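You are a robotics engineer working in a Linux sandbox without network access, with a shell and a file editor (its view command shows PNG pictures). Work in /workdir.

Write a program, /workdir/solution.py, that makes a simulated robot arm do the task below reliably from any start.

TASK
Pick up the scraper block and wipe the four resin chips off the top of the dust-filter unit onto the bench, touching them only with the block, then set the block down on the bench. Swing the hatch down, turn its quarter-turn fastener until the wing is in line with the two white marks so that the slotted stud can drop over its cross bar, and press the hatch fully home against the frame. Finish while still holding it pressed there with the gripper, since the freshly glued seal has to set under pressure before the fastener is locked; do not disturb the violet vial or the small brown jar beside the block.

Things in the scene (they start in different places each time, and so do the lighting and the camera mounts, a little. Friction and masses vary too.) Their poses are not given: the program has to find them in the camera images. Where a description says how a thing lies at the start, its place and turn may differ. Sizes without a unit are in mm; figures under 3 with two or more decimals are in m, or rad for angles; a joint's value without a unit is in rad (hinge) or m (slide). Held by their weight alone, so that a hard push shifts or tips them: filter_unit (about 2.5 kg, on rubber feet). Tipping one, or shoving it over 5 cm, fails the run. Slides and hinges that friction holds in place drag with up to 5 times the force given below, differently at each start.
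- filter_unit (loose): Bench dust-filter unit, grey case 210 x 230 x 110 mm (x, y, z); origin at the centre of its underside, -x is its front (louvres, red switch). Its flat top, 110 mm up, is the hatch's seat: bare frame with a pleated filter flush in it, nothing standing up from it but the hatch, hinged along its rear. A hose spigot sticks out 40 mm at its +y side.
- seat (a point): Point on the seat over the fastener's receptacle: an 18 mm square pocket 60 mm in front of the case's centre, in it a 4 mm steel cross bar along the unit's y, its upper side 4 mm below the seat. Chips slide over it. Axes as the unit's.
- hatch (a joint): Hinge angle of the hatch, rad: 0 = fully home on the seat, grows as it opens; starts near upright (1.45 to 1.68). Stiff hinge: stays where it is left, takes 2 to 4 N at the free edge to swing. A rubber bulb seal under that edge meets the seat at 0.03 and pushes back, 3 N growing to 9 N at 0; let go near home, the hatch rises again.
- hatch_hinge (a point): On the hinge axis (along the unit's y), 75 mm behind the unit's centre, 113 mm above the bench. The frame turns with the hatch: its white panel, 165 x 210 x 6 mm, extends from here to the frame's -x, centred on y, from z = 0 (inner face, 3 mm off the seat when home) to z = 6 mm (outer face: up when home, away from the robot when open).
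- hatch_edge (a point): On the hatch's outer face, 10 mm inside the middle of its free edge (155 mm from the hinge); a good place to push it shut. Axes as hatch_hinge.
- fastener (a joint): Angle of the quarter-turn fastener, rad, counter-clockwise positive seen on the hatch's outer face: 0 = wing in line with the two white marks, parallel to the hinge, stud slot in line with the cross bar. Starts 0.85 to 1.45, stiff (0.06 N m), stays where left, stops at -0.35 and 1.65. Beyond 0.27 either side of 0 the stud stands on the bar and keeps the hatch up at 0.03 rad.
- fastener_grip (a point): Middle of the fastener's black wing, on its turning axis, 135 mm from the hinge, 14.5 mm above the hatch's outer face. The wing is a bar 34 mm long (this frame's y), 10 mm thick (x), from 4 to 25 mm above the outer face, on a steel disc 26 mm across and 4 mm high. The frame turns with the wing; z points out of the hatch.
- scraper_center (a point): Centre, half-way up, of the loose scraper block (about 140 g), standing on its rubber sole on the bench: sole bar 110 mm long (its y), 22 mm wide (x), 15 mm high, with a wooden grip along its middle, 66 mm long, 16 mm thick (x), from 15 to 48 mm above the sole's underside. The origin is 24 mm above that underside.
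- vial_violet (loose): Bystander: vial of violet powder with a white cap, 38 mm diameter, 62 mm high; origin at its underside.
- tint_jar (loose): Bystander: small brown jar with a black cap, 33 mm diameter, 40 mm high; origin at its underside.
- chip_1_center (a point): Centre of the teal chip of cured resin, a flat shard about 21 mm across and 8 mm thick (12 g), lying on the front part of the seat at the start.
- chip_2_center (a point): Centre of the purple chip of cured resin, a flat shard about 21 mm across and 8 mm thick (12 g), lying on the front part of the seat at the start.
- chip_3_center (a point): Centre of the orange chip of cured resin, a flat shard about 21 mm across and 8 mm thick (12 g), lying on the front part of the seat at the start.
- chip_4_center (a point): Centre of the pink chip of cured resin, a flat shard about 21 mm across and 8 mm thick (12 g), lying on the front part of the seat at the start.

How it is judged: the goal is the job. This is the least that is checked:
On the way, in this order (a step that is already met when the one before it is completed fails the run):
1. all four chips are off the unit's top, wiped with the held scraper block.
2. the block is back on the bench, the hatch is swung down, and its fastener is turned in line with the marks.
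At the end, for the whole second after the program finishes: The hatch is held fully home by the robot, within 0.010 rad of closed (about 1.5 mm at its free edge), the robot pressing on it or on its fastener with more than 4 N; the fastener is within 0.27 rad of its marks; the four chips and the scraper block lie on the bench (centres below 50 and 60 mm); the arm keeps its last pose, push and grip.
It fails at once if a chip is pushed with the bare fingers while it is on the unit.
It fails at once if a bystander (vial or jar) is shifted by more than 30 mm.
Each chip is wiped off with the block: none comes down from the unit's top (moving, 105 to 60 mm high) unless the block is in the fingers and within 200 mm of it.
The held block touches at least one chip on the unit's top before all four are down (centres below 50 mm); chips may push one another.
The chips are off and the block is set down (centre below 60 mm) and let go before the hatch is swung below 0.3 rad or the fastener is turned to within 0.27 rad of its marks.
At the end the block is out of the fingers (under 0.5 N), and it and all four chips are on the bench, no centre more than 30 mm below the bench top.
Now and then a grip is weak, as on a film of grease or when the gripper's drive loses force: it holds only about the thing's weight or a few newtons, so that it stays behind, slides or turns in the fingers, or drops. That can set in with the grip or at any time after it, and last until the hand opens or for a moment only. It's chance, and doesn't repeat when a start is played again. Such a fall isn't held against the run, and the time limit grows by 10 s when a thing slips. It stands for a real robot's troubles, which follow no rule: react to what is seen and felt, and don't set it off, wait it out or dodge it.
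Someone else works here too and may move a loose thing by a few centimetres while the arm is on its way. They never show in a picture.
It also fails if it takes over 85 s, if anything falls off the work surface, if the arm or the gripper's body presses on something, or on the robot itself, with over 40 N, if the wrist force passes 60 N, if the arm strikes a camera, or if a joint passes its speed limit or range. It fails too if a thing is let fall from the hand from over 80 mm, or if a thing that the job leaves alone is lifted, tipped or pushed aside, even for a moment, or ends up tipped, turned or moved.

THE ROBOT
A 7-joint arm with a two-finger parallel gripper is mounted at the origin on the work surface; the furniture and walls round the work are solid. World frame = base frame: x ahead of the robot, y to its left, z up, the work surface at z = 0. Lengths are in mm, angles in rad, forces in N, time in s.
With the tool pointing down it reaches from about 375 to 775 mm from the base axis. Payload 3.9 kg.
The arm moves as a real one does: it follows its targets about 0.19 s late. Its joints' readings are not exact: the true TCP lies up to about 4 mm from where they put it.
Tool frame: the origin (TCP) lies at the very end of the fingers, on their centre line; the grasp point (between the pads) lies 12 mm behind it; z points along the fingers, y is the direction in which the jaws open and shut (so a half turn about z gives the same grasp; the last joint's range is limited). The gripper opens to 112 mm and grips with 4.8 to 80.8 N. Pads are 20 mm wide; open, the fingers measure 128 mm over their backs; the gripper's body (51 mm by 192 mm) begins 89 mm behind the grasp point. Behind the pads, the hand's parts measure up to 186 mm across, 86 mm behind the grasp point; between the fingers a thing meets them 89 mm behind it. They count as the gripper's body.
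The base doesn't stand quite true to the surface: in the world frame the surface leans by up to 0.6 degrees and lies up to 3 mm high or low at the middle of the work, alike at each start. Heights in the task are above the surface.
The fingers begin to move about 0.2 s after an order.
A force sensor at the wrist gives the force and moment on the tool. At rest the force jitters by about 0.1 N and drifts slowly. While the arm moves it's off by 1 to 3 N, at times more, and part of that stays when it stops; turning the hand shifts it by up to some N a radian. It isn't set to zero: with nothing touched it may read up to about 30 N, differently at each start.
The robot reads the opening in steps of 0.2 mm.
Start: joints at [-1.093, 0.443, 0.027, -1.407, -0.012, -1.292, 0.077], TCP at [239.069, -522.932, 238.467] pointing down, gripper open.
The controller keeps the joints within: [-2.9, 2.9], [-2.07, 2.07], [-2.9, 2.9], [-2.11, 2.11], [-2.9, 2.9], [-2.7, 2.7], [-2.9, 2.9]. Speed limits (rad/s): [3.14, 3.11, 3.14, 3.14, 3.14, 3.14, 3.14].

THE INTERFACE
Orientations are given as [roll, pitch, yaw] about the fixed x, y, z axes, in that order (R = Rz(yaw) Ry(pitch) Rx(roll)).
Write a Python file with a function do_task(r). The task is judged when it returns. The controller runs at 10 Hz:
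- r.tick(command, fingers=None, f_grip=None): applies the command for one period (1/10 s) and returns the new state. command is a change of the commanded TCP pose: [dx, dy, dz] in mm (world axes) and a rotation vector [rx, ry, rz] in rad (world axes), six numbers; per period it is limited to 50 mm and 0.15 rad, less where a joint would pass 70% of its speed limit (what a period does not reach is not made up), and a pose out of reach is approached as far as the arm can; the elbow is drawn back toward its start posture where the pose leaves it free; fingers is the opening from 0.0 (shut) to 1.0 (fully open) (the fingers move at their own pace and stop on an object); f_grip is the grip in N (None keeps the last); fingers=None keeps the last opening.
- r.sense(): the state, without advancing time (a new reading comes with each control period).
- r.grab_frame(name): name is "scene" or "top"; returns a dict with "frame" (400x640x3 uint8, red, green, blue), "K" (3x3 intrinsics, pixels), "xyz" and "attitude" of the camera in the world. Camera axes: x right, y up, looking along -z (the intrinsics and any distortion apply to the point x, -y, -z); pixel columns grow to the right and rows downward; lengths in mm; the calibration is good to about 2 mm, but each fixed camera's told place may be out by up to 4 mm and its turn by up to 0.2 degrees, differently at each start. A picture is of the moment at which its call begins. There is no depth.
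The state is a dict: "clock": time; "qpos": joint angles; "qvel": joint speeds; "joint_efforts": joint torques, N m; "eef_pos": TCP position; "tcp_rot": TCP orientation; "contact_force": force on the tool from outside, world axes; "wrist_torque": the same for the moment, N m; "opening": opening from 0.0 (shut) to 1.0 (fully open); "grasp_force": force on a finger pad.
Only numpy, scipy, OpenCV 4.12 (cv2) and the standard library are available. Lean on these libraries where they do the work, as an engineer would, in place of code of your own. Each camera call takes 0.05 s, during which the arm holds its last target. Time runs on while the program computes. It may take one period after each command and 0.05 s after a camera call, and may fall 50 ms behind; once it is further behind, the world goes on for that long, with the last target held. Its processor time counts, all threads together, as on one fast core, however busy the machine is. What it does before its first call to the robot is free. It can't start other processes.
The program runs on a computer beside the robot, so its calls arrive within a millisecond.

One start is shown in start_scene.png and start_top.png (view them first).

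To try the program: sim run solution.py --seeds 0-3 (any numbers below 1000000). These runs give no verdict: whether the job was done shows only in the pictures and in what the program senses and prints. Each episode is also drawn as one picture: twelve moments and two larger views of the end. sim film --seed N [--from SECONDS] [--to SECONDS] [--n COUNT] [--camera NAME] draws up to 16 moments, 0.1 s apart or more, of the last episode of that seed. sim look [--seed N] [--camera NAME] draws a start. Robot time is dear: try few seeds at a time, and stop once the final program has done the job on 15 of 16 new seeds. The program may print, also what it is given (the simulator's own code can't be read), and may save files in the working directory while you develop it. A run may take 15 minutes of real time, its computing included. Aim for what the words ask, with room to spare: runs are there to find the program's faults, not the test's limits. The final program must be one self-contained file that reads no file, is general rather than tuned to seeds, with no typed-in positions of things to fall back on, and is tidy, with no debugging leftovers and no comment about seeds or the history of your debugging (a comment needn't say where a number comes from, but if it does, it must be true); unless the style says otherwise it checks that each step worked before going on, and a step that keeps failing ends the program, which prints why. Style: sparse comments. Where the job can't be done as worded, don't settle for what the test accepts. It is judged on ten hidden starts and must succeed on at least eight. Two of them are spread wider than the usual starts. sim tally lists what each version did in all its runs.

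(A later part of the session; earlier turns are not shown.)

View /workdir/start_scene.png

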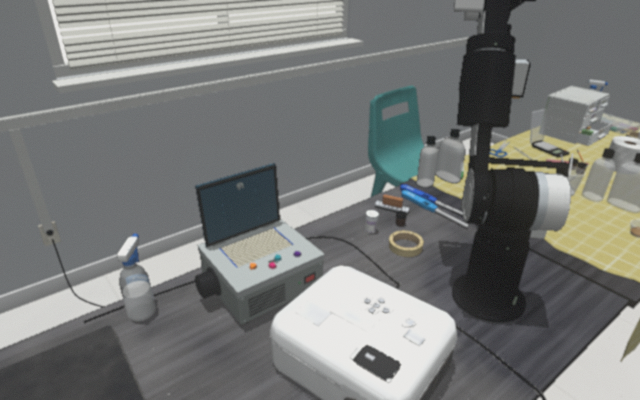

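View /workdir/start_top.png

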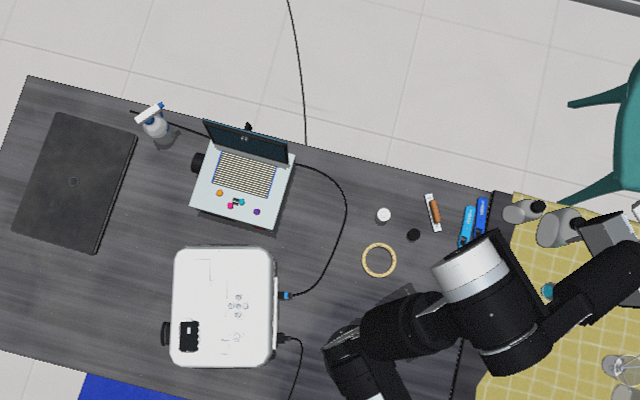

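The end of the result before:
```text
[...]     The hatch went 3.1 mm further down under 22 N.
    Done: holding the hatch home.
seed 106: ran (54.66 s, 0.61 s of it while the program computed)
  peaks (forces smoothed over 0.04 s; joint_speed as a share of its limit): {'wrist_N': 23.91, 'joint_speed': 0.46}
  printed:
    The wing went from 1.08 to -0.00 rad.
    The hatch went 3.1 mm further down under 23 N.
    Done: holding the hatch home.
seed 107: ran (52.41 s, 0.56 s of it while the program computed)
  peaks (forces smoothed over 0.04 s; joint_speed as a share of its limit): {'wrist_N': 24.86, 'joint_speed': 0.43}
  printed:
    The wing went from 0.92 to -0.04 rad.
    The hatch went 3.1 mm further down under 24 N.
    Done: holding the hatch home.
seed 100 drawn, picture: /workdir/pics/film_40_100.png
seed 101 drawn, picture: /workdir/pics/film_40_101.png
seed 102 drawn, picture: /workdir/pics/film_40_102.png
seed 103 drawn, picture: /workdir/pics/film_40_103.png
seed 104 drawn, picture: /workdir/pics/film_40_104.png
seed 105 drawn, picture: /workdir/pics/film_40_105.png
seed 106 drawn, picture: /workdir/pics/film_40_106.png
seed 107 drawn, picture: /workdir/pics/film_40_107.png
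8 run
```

```bash
cd /workdir; sim run solution.py --seeds 108-115; python3 - <<'E'
import cv2,glob,numpy as np
ims=[]
for s in range(100,116):
    im=cv2.imread(glob.glob(f'pics/film_*_{s}.png')[0])[800:1000,150:490]
    im=cv2.resize(im,None,fx=2,fy=2,interpolation=cv2.INTER_CUBIC);im=cv2.convertScaleAbs(im,alpha=1.4);cv2.putText(im,str(s),(600,25),0,.8,(0,0,255),2);ims.append(im)
ims+=[ims[0]*0]*2
for n,o in (('a',0),('b',9)): cv2.imwrite(n+'.png',np.vstack([np.hstack(ims[i:i+3]) for i in range(o,o+9,3)]))
E
```

View /workdir/a.png

View /workdir/b.png

```text
seed 108: ran (58.78 s, 0.53 s of it while the program computed)
  peaks (forces smoothed over 0.04 s; joint_speed as a share of its limit): {'wrist_N': 22.09, 'joint_speed': 0.44}; upsets: ['scraper was moved 27 mm at 2.6 s']
  printed:
    The block has been moved.
    Poor grip on the block: 15.9 mm, 7.3 N.
    The wing went from 1.16 to 0.04 rad.
    The hatch went 3.2 mm further down under 21 N.
    Done: holding the hatch home.
seed 109: ran (55.53 s, 0.47 s of it while the program computed)
  peaks (forces smoothed over 0.04 s; joint_speed as a share of its limit): {'wrist_N': 25.09, 'joint_speed': 0.47}
  printed:
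    The wing went from 1.36 to 0.04 rad.
    The hatch went 3.1 mm further down under 24 N.
    Done: holding the hatch home.
seed 110: ran (54.73 s, 0.48 s of it while the program computed)
  peaks (forces smoothed over 0.04 s; joint_speed as a share of its limit): {'wrist_N': 23.87, 'joint_speed': 0.43}
  printed:
    The wing went from 1.36 to -0.04 rad.
    The hatch went 3.3 mm further down under 23 N.
    Done: holding the hatch home.
seed 111: ran (52.81 s, 0.56 s of it while the program computed)
  peaks (forces smoothed over 0.04 s; joint_speed as a share of its limit): {'wrist_N': 24.26, 'joint_speed': 0.44}
  printed:
    The wing went from 1.08 to 0.04 rad.
    The hatch went 3.1 mm further down under 23 N.
    Done: holding the hatch home.
seed 112: ran (55.63 s, 0.58 s of it while the program computed)
  peaks (forces smoothed over 0.04 s; joint_speed as a share of its limit): {'wrist_N': 25.02, 'joint_speed': 0.48}
  printed:
    The wing went from 1.32 to -0.00 rad.
    The hatch went 3.0 mm further down under 24 N.
    Done: holding the hatch home.
seed 113: ran (54.24 s, 0.59 s of it while the program computed)
  peaks (forces smoothed over 0.04 s; joint_speed as a share of its limit): {'wrist_N': 25.28, 'joint_speed': 0.42}
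  printed:
    The wing went from 1.28 to 0.04 rad.
    The hatch went 3.0 mm further down under 24 N.
    Done: holding the hatch home.
seed 114: ran (53.7 s, 0.55 s of it while the program computed)
  peaks (forces smoothed over 0.04 s; joint_speed as a share of its limit): {'wrist_N': 24.39, 'joint_speed': 0.46}
  printed:
    The wing went from 1.04 to -0.00 rad.
    The hatch went 3.3 mm further down under 23 N.
    Done: holding the hatch home.
seed 115: ran (54.04 s, 0.49 s of it while the program computed)
  peaks (forces smoothed over 0.04 s; joint_speed as a share of its limit): {'wrist_N': 23.99, 'joint_speed': 0.42}
  printed:
    The wing went from 1.04 to -0.00 rad.
    The hatch went 3.0 mm further down under 23 N.
    Done: holding the hatch home.
seed 108 drawn, picture: /workdir/pics/film_48_108.png
seed 109 drawn, picture: /workdir/pics/film_48_109.png
seed 110 drawn, picture: /workdir/pics/film_48_110.png
seed 111 drawn, picture: /workdir/pics/film_48_111.png
seed 112 drawn, picture: /workdir/pics/film_48_112.png
seed 113 drawn, picture: /workdir/pics/film_48_113.png
seed 114 drawn, picture: /workdir/pics/film_48_114.png
seed 115 drawn, picture: /workdir/pics/film_48_115.png
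8 run
```

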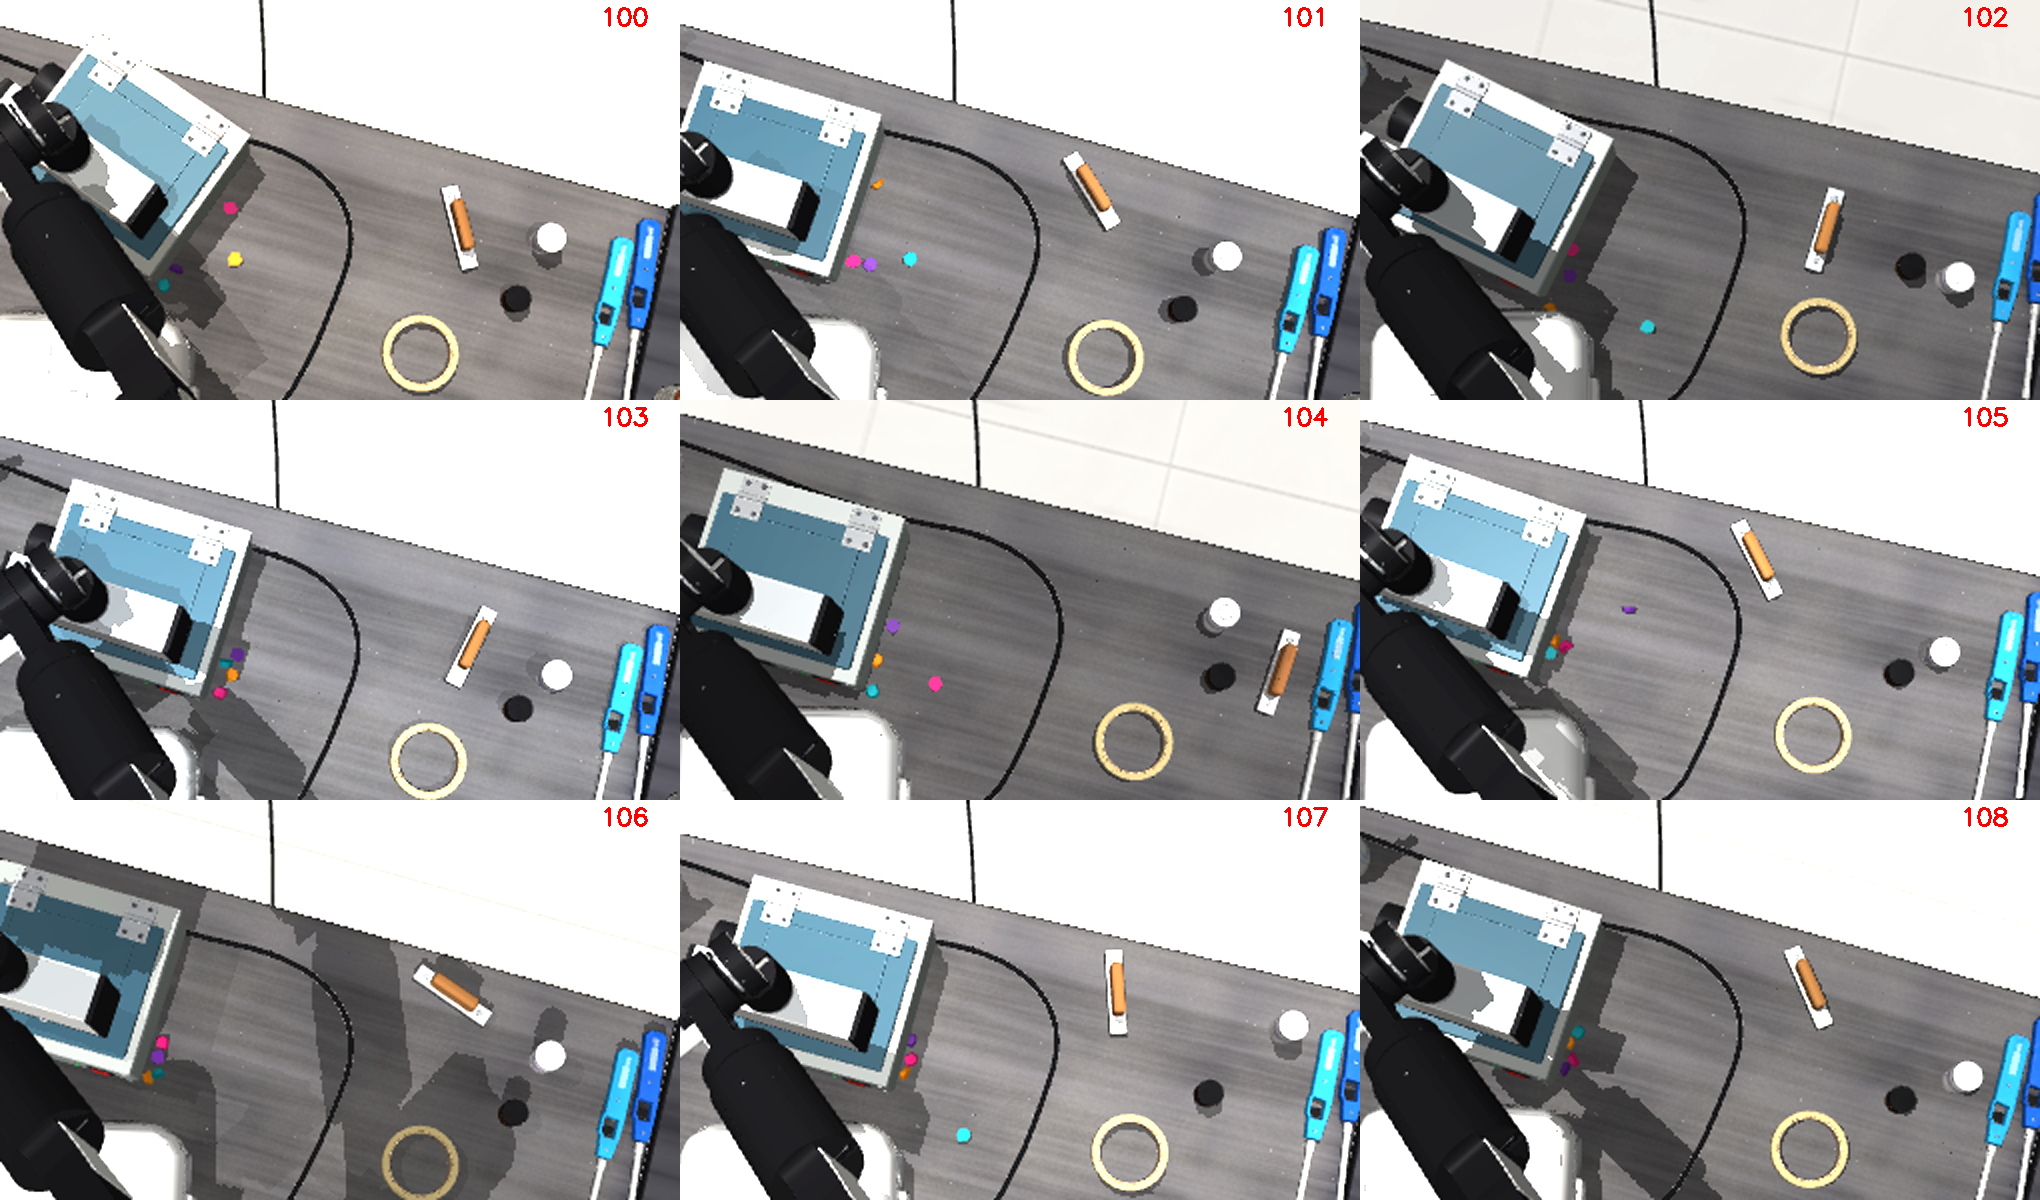

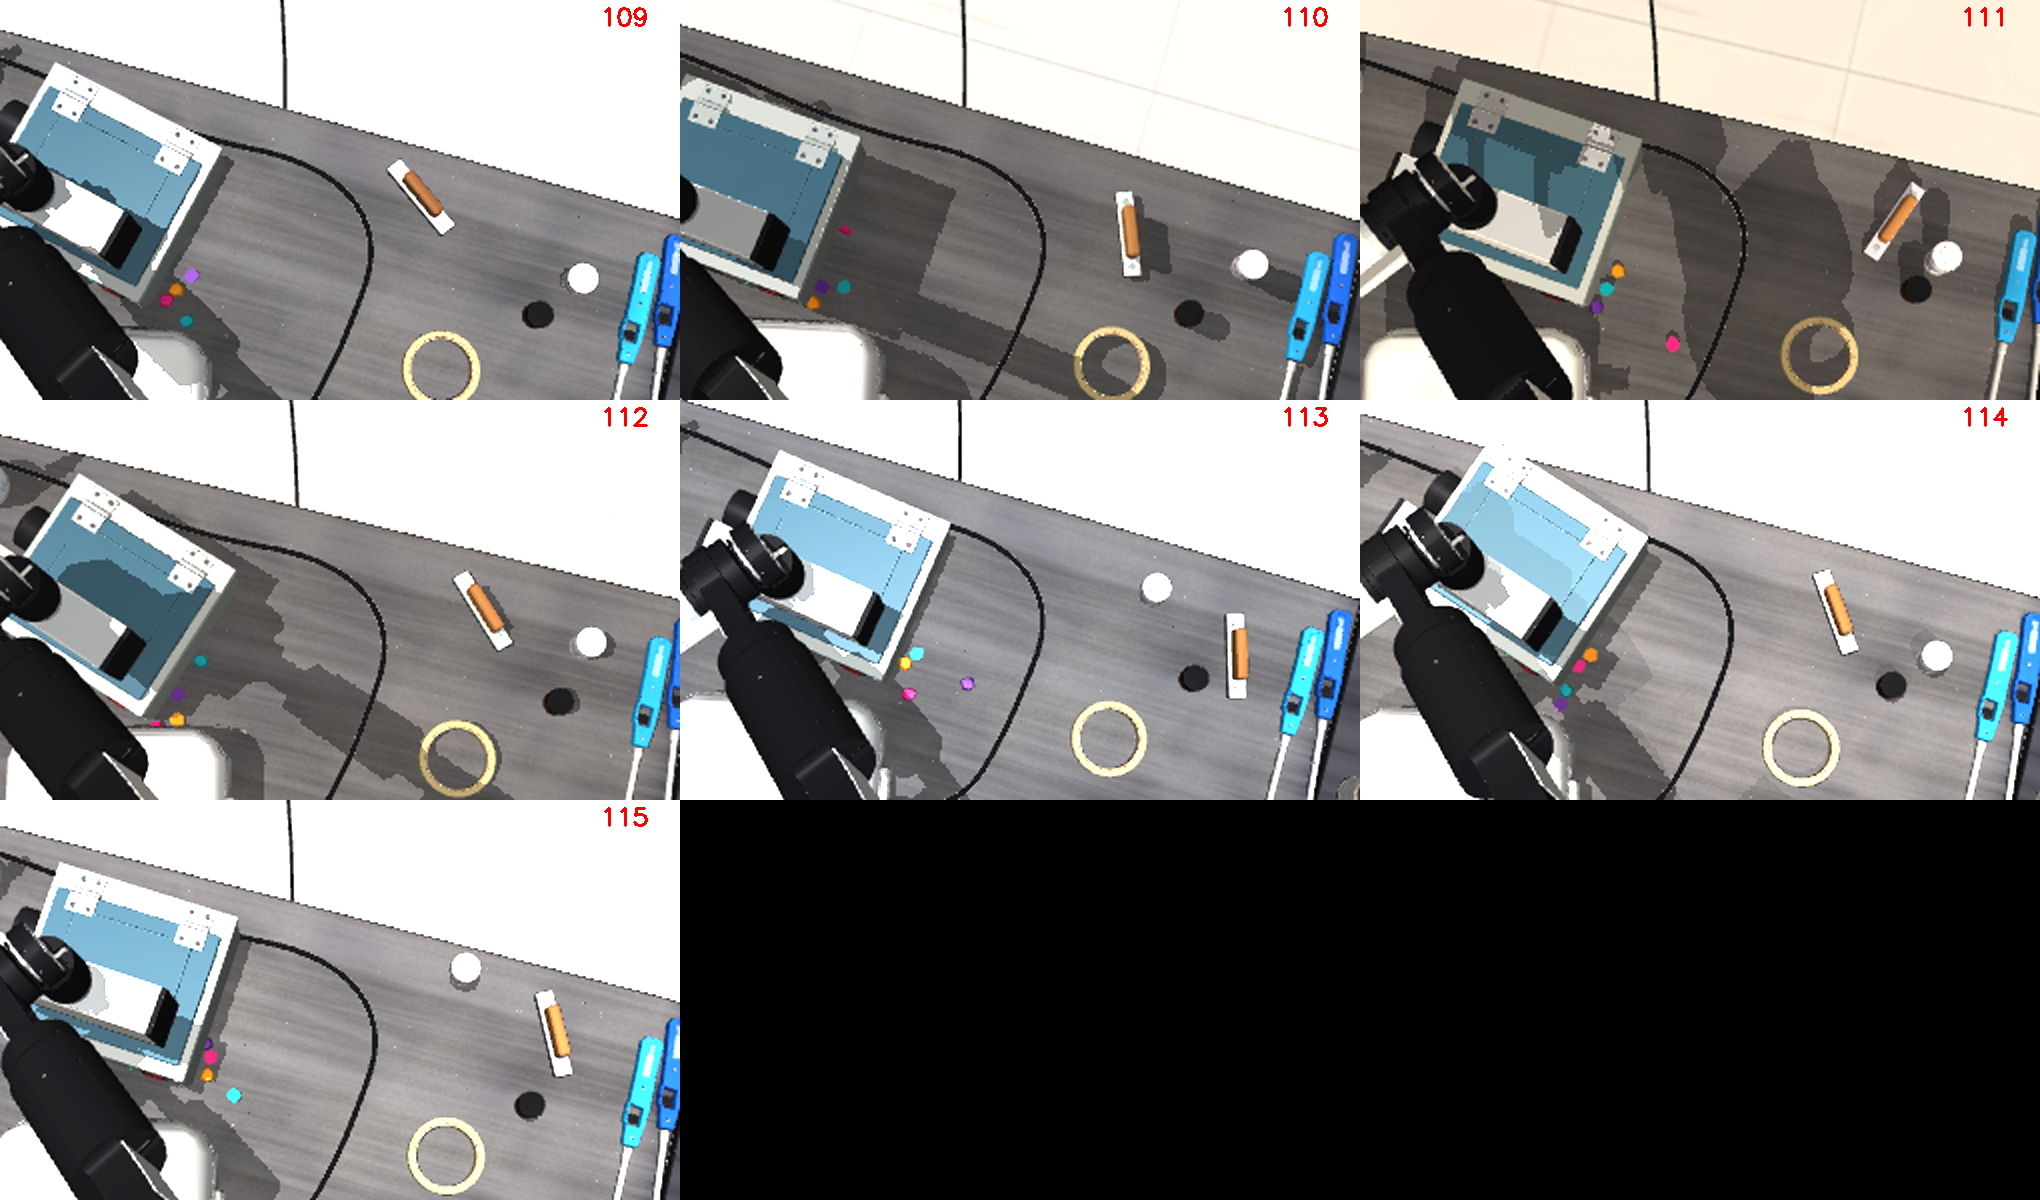

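```bash
cd /workdir; for s in 104 111 113; do sim film --seed $s --from 0 --to 52 --n 2 --camera top; done; python3 - <<'E'
import cv2,glob,numpy as np
ims=[cv2.imread(sorted(glob.glob(f'pics/part_*_{s}.png'))[-1]) for s in (104,111,113)]
print(ims[0].shape); h=ims[0].shape[0]
cv2.imwrite('a.png',cv2.resize(np.vstack([i[h//4:h*3//4] for i in ims]),None,fx=2000/ims[0].shape[1],fy=2000/ims[0].shape[1]))
E
sim tally; sed -n '1,45p' solution.py; grep -nE "seed|open\(|pickle|#" solution.py; wc -l solution.py
```

View /workdir/a.png

```text
picture: /workdir/pics/part_1_104.png
picture: /workdir/pics/part_2_111.png
picture: /workdir/pics/part_3_113.png
(450, 1200, 3)
version 1, probe.py: 12 runs, on seeds 0-11; peak wrist force 0 N, highest fall 0 mm, largest shift of a thing to be left alone 0 mm
version 2, p2.py: 1 runs, on seeds 0; peak wrist force 1 N, highest fall 0 mm, largest shift of a thing to be left alone 0 mm
version 3, dev.py: 2 runs, on seeds 0-1; peak wrist force 35 N, highest fall 91 mm, largest shift of a thing to be left alone 0 mm
version 4, dev.py: 4 runs, on seeds 0-3; peak wrist force 49 N, highest fall 94 mm, largest shift of a thing to be left alone 0 mm
version 5, dev.py: 6 runs, on seeds 4-9; peak wrist force 25 N, highest fall 93 mm, largest shift of a thing to be left alone 0 mm
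version 6, fault.py: 6 runs, on seeds 0-5; peak wrist force 25 N, highest fall 111 mm, largest shift of a thing to be left alone 0 mm
version 7, p3.py: 1 runs, on seeds 1; peak wrist force 2 N, highest fall 0 mm, largest shift of a thing to be left alone 0 mm
version 8, solution.py as it stands: 16 runs, on seeds 100-115; peak wrist force 27 N, highest fall 97 mm, largest shift of a thing to be left alone 0 mm
"""Wipe the chips off the dust-filter unit, shut its hatch, turn the fastener and hold the hatch home.

Lengths are in mm, angles in rad, forces in N.
"""
from dataclasses import dataclass
from itertools import product

import cv2
import numpy as np
from scipy import ndimage, optimize
from scipy.spatial.transform import Rotation

UNIT_X, UNIT_Y, SEAT_Z = 105.0, 115.0, 110.0
FILTER_FRONT, FILTER_Y = -29.0, 76.0
HINGE_X, HINGE_Z = 75.0, 113.0
PANEL_LENGTH, PANEL_Y, PANEL_THICK = 165.0, 105.0, 6.0
WING_RADIUS, WING_THICK = 135.0, 10.0
SEAL_ANGLE = 0.03
MAX_OPENING, REACH = 112.0, 775.0
PERIOD = 0.1
UP = np.array([0.0, 0.0, 1.0])
CHIP_HUES = {"teal": (83, 97), "purple": (126, 147), "orange": (9, 27), "pink": (157, 177)}

FIRM_GRIP, LIGHT_GRIP = 50.0, 8.0
STRADDLE = 70.0
# Under the same push, a hatch that is home lies about 3 mm lower than one whose stud stands on the bar.
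HOME_DROP = 2.3
OVER_BENCH, OVER_SEAT, OVER_HATCH = 115.0, 195.0, 308.0
# Waypoints in the unit's frame: the way in past the open hatch, and where the hand hides nothing of the unit.
GATE = (-45.0, -190.0, OVER_SEAT)
LOOKOUT = (-150.0, 100.0, 210.0)


class StepFailed(Exception):
    pass


class BlockLost(Exception):
    pass


def wrap(angle, period=np.pi):
    return (angle + period / 2) % period - period / 2


26:# Under the same push, a hatch that is home lies about 3 mm lower than one whose stud stands on the bar.
29:# Waypoints in the unit's frame: the way in past the open hatch, and where the hand hides nothing of the unit.
409:        # Each camera is off by a few millimetres: split their disagreement.
517:        # The joints stick after a contact, so the height is approached from above.
581:        # Sliding toward the hinge, the fingertips also drag the unit down onto its feet, so it does not tip.
690 solution.py
```

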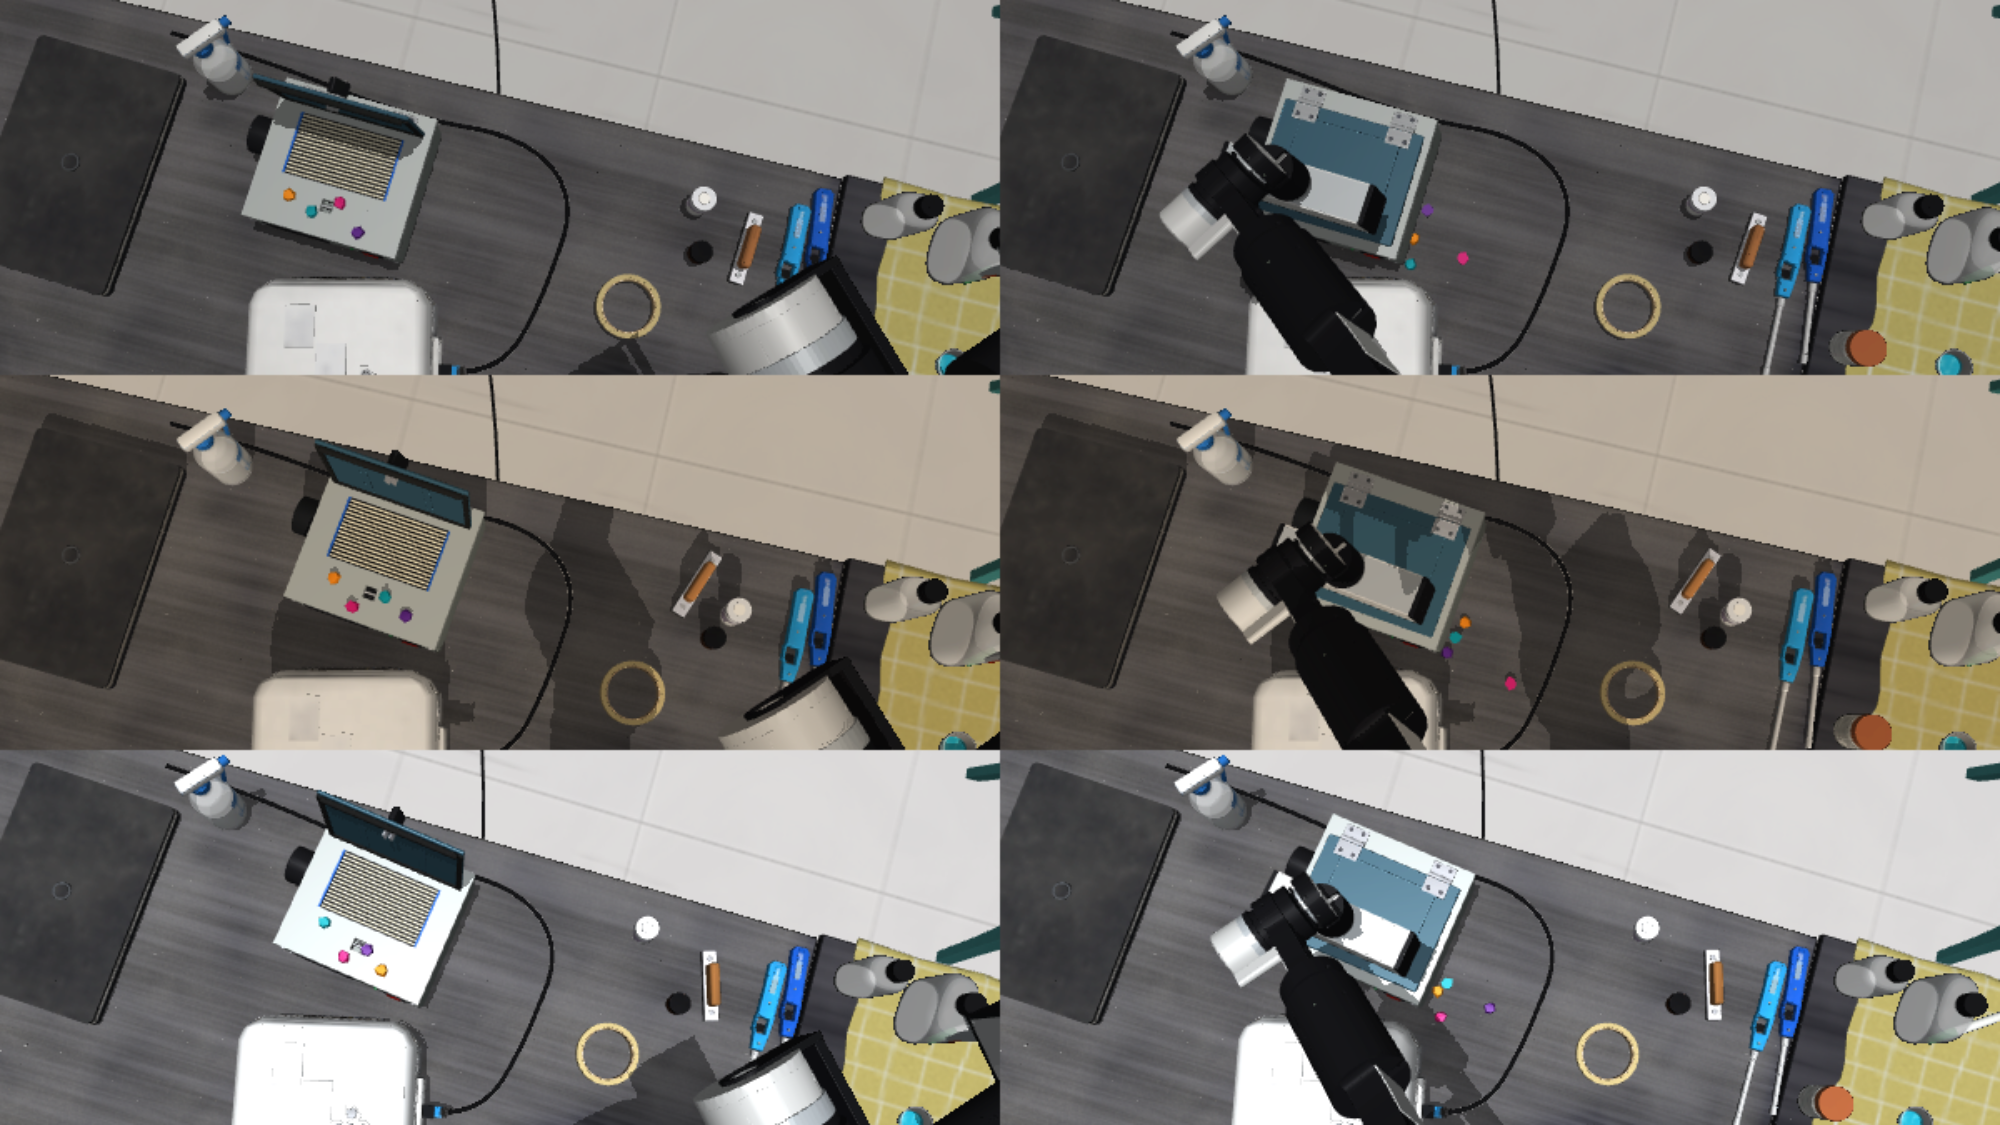

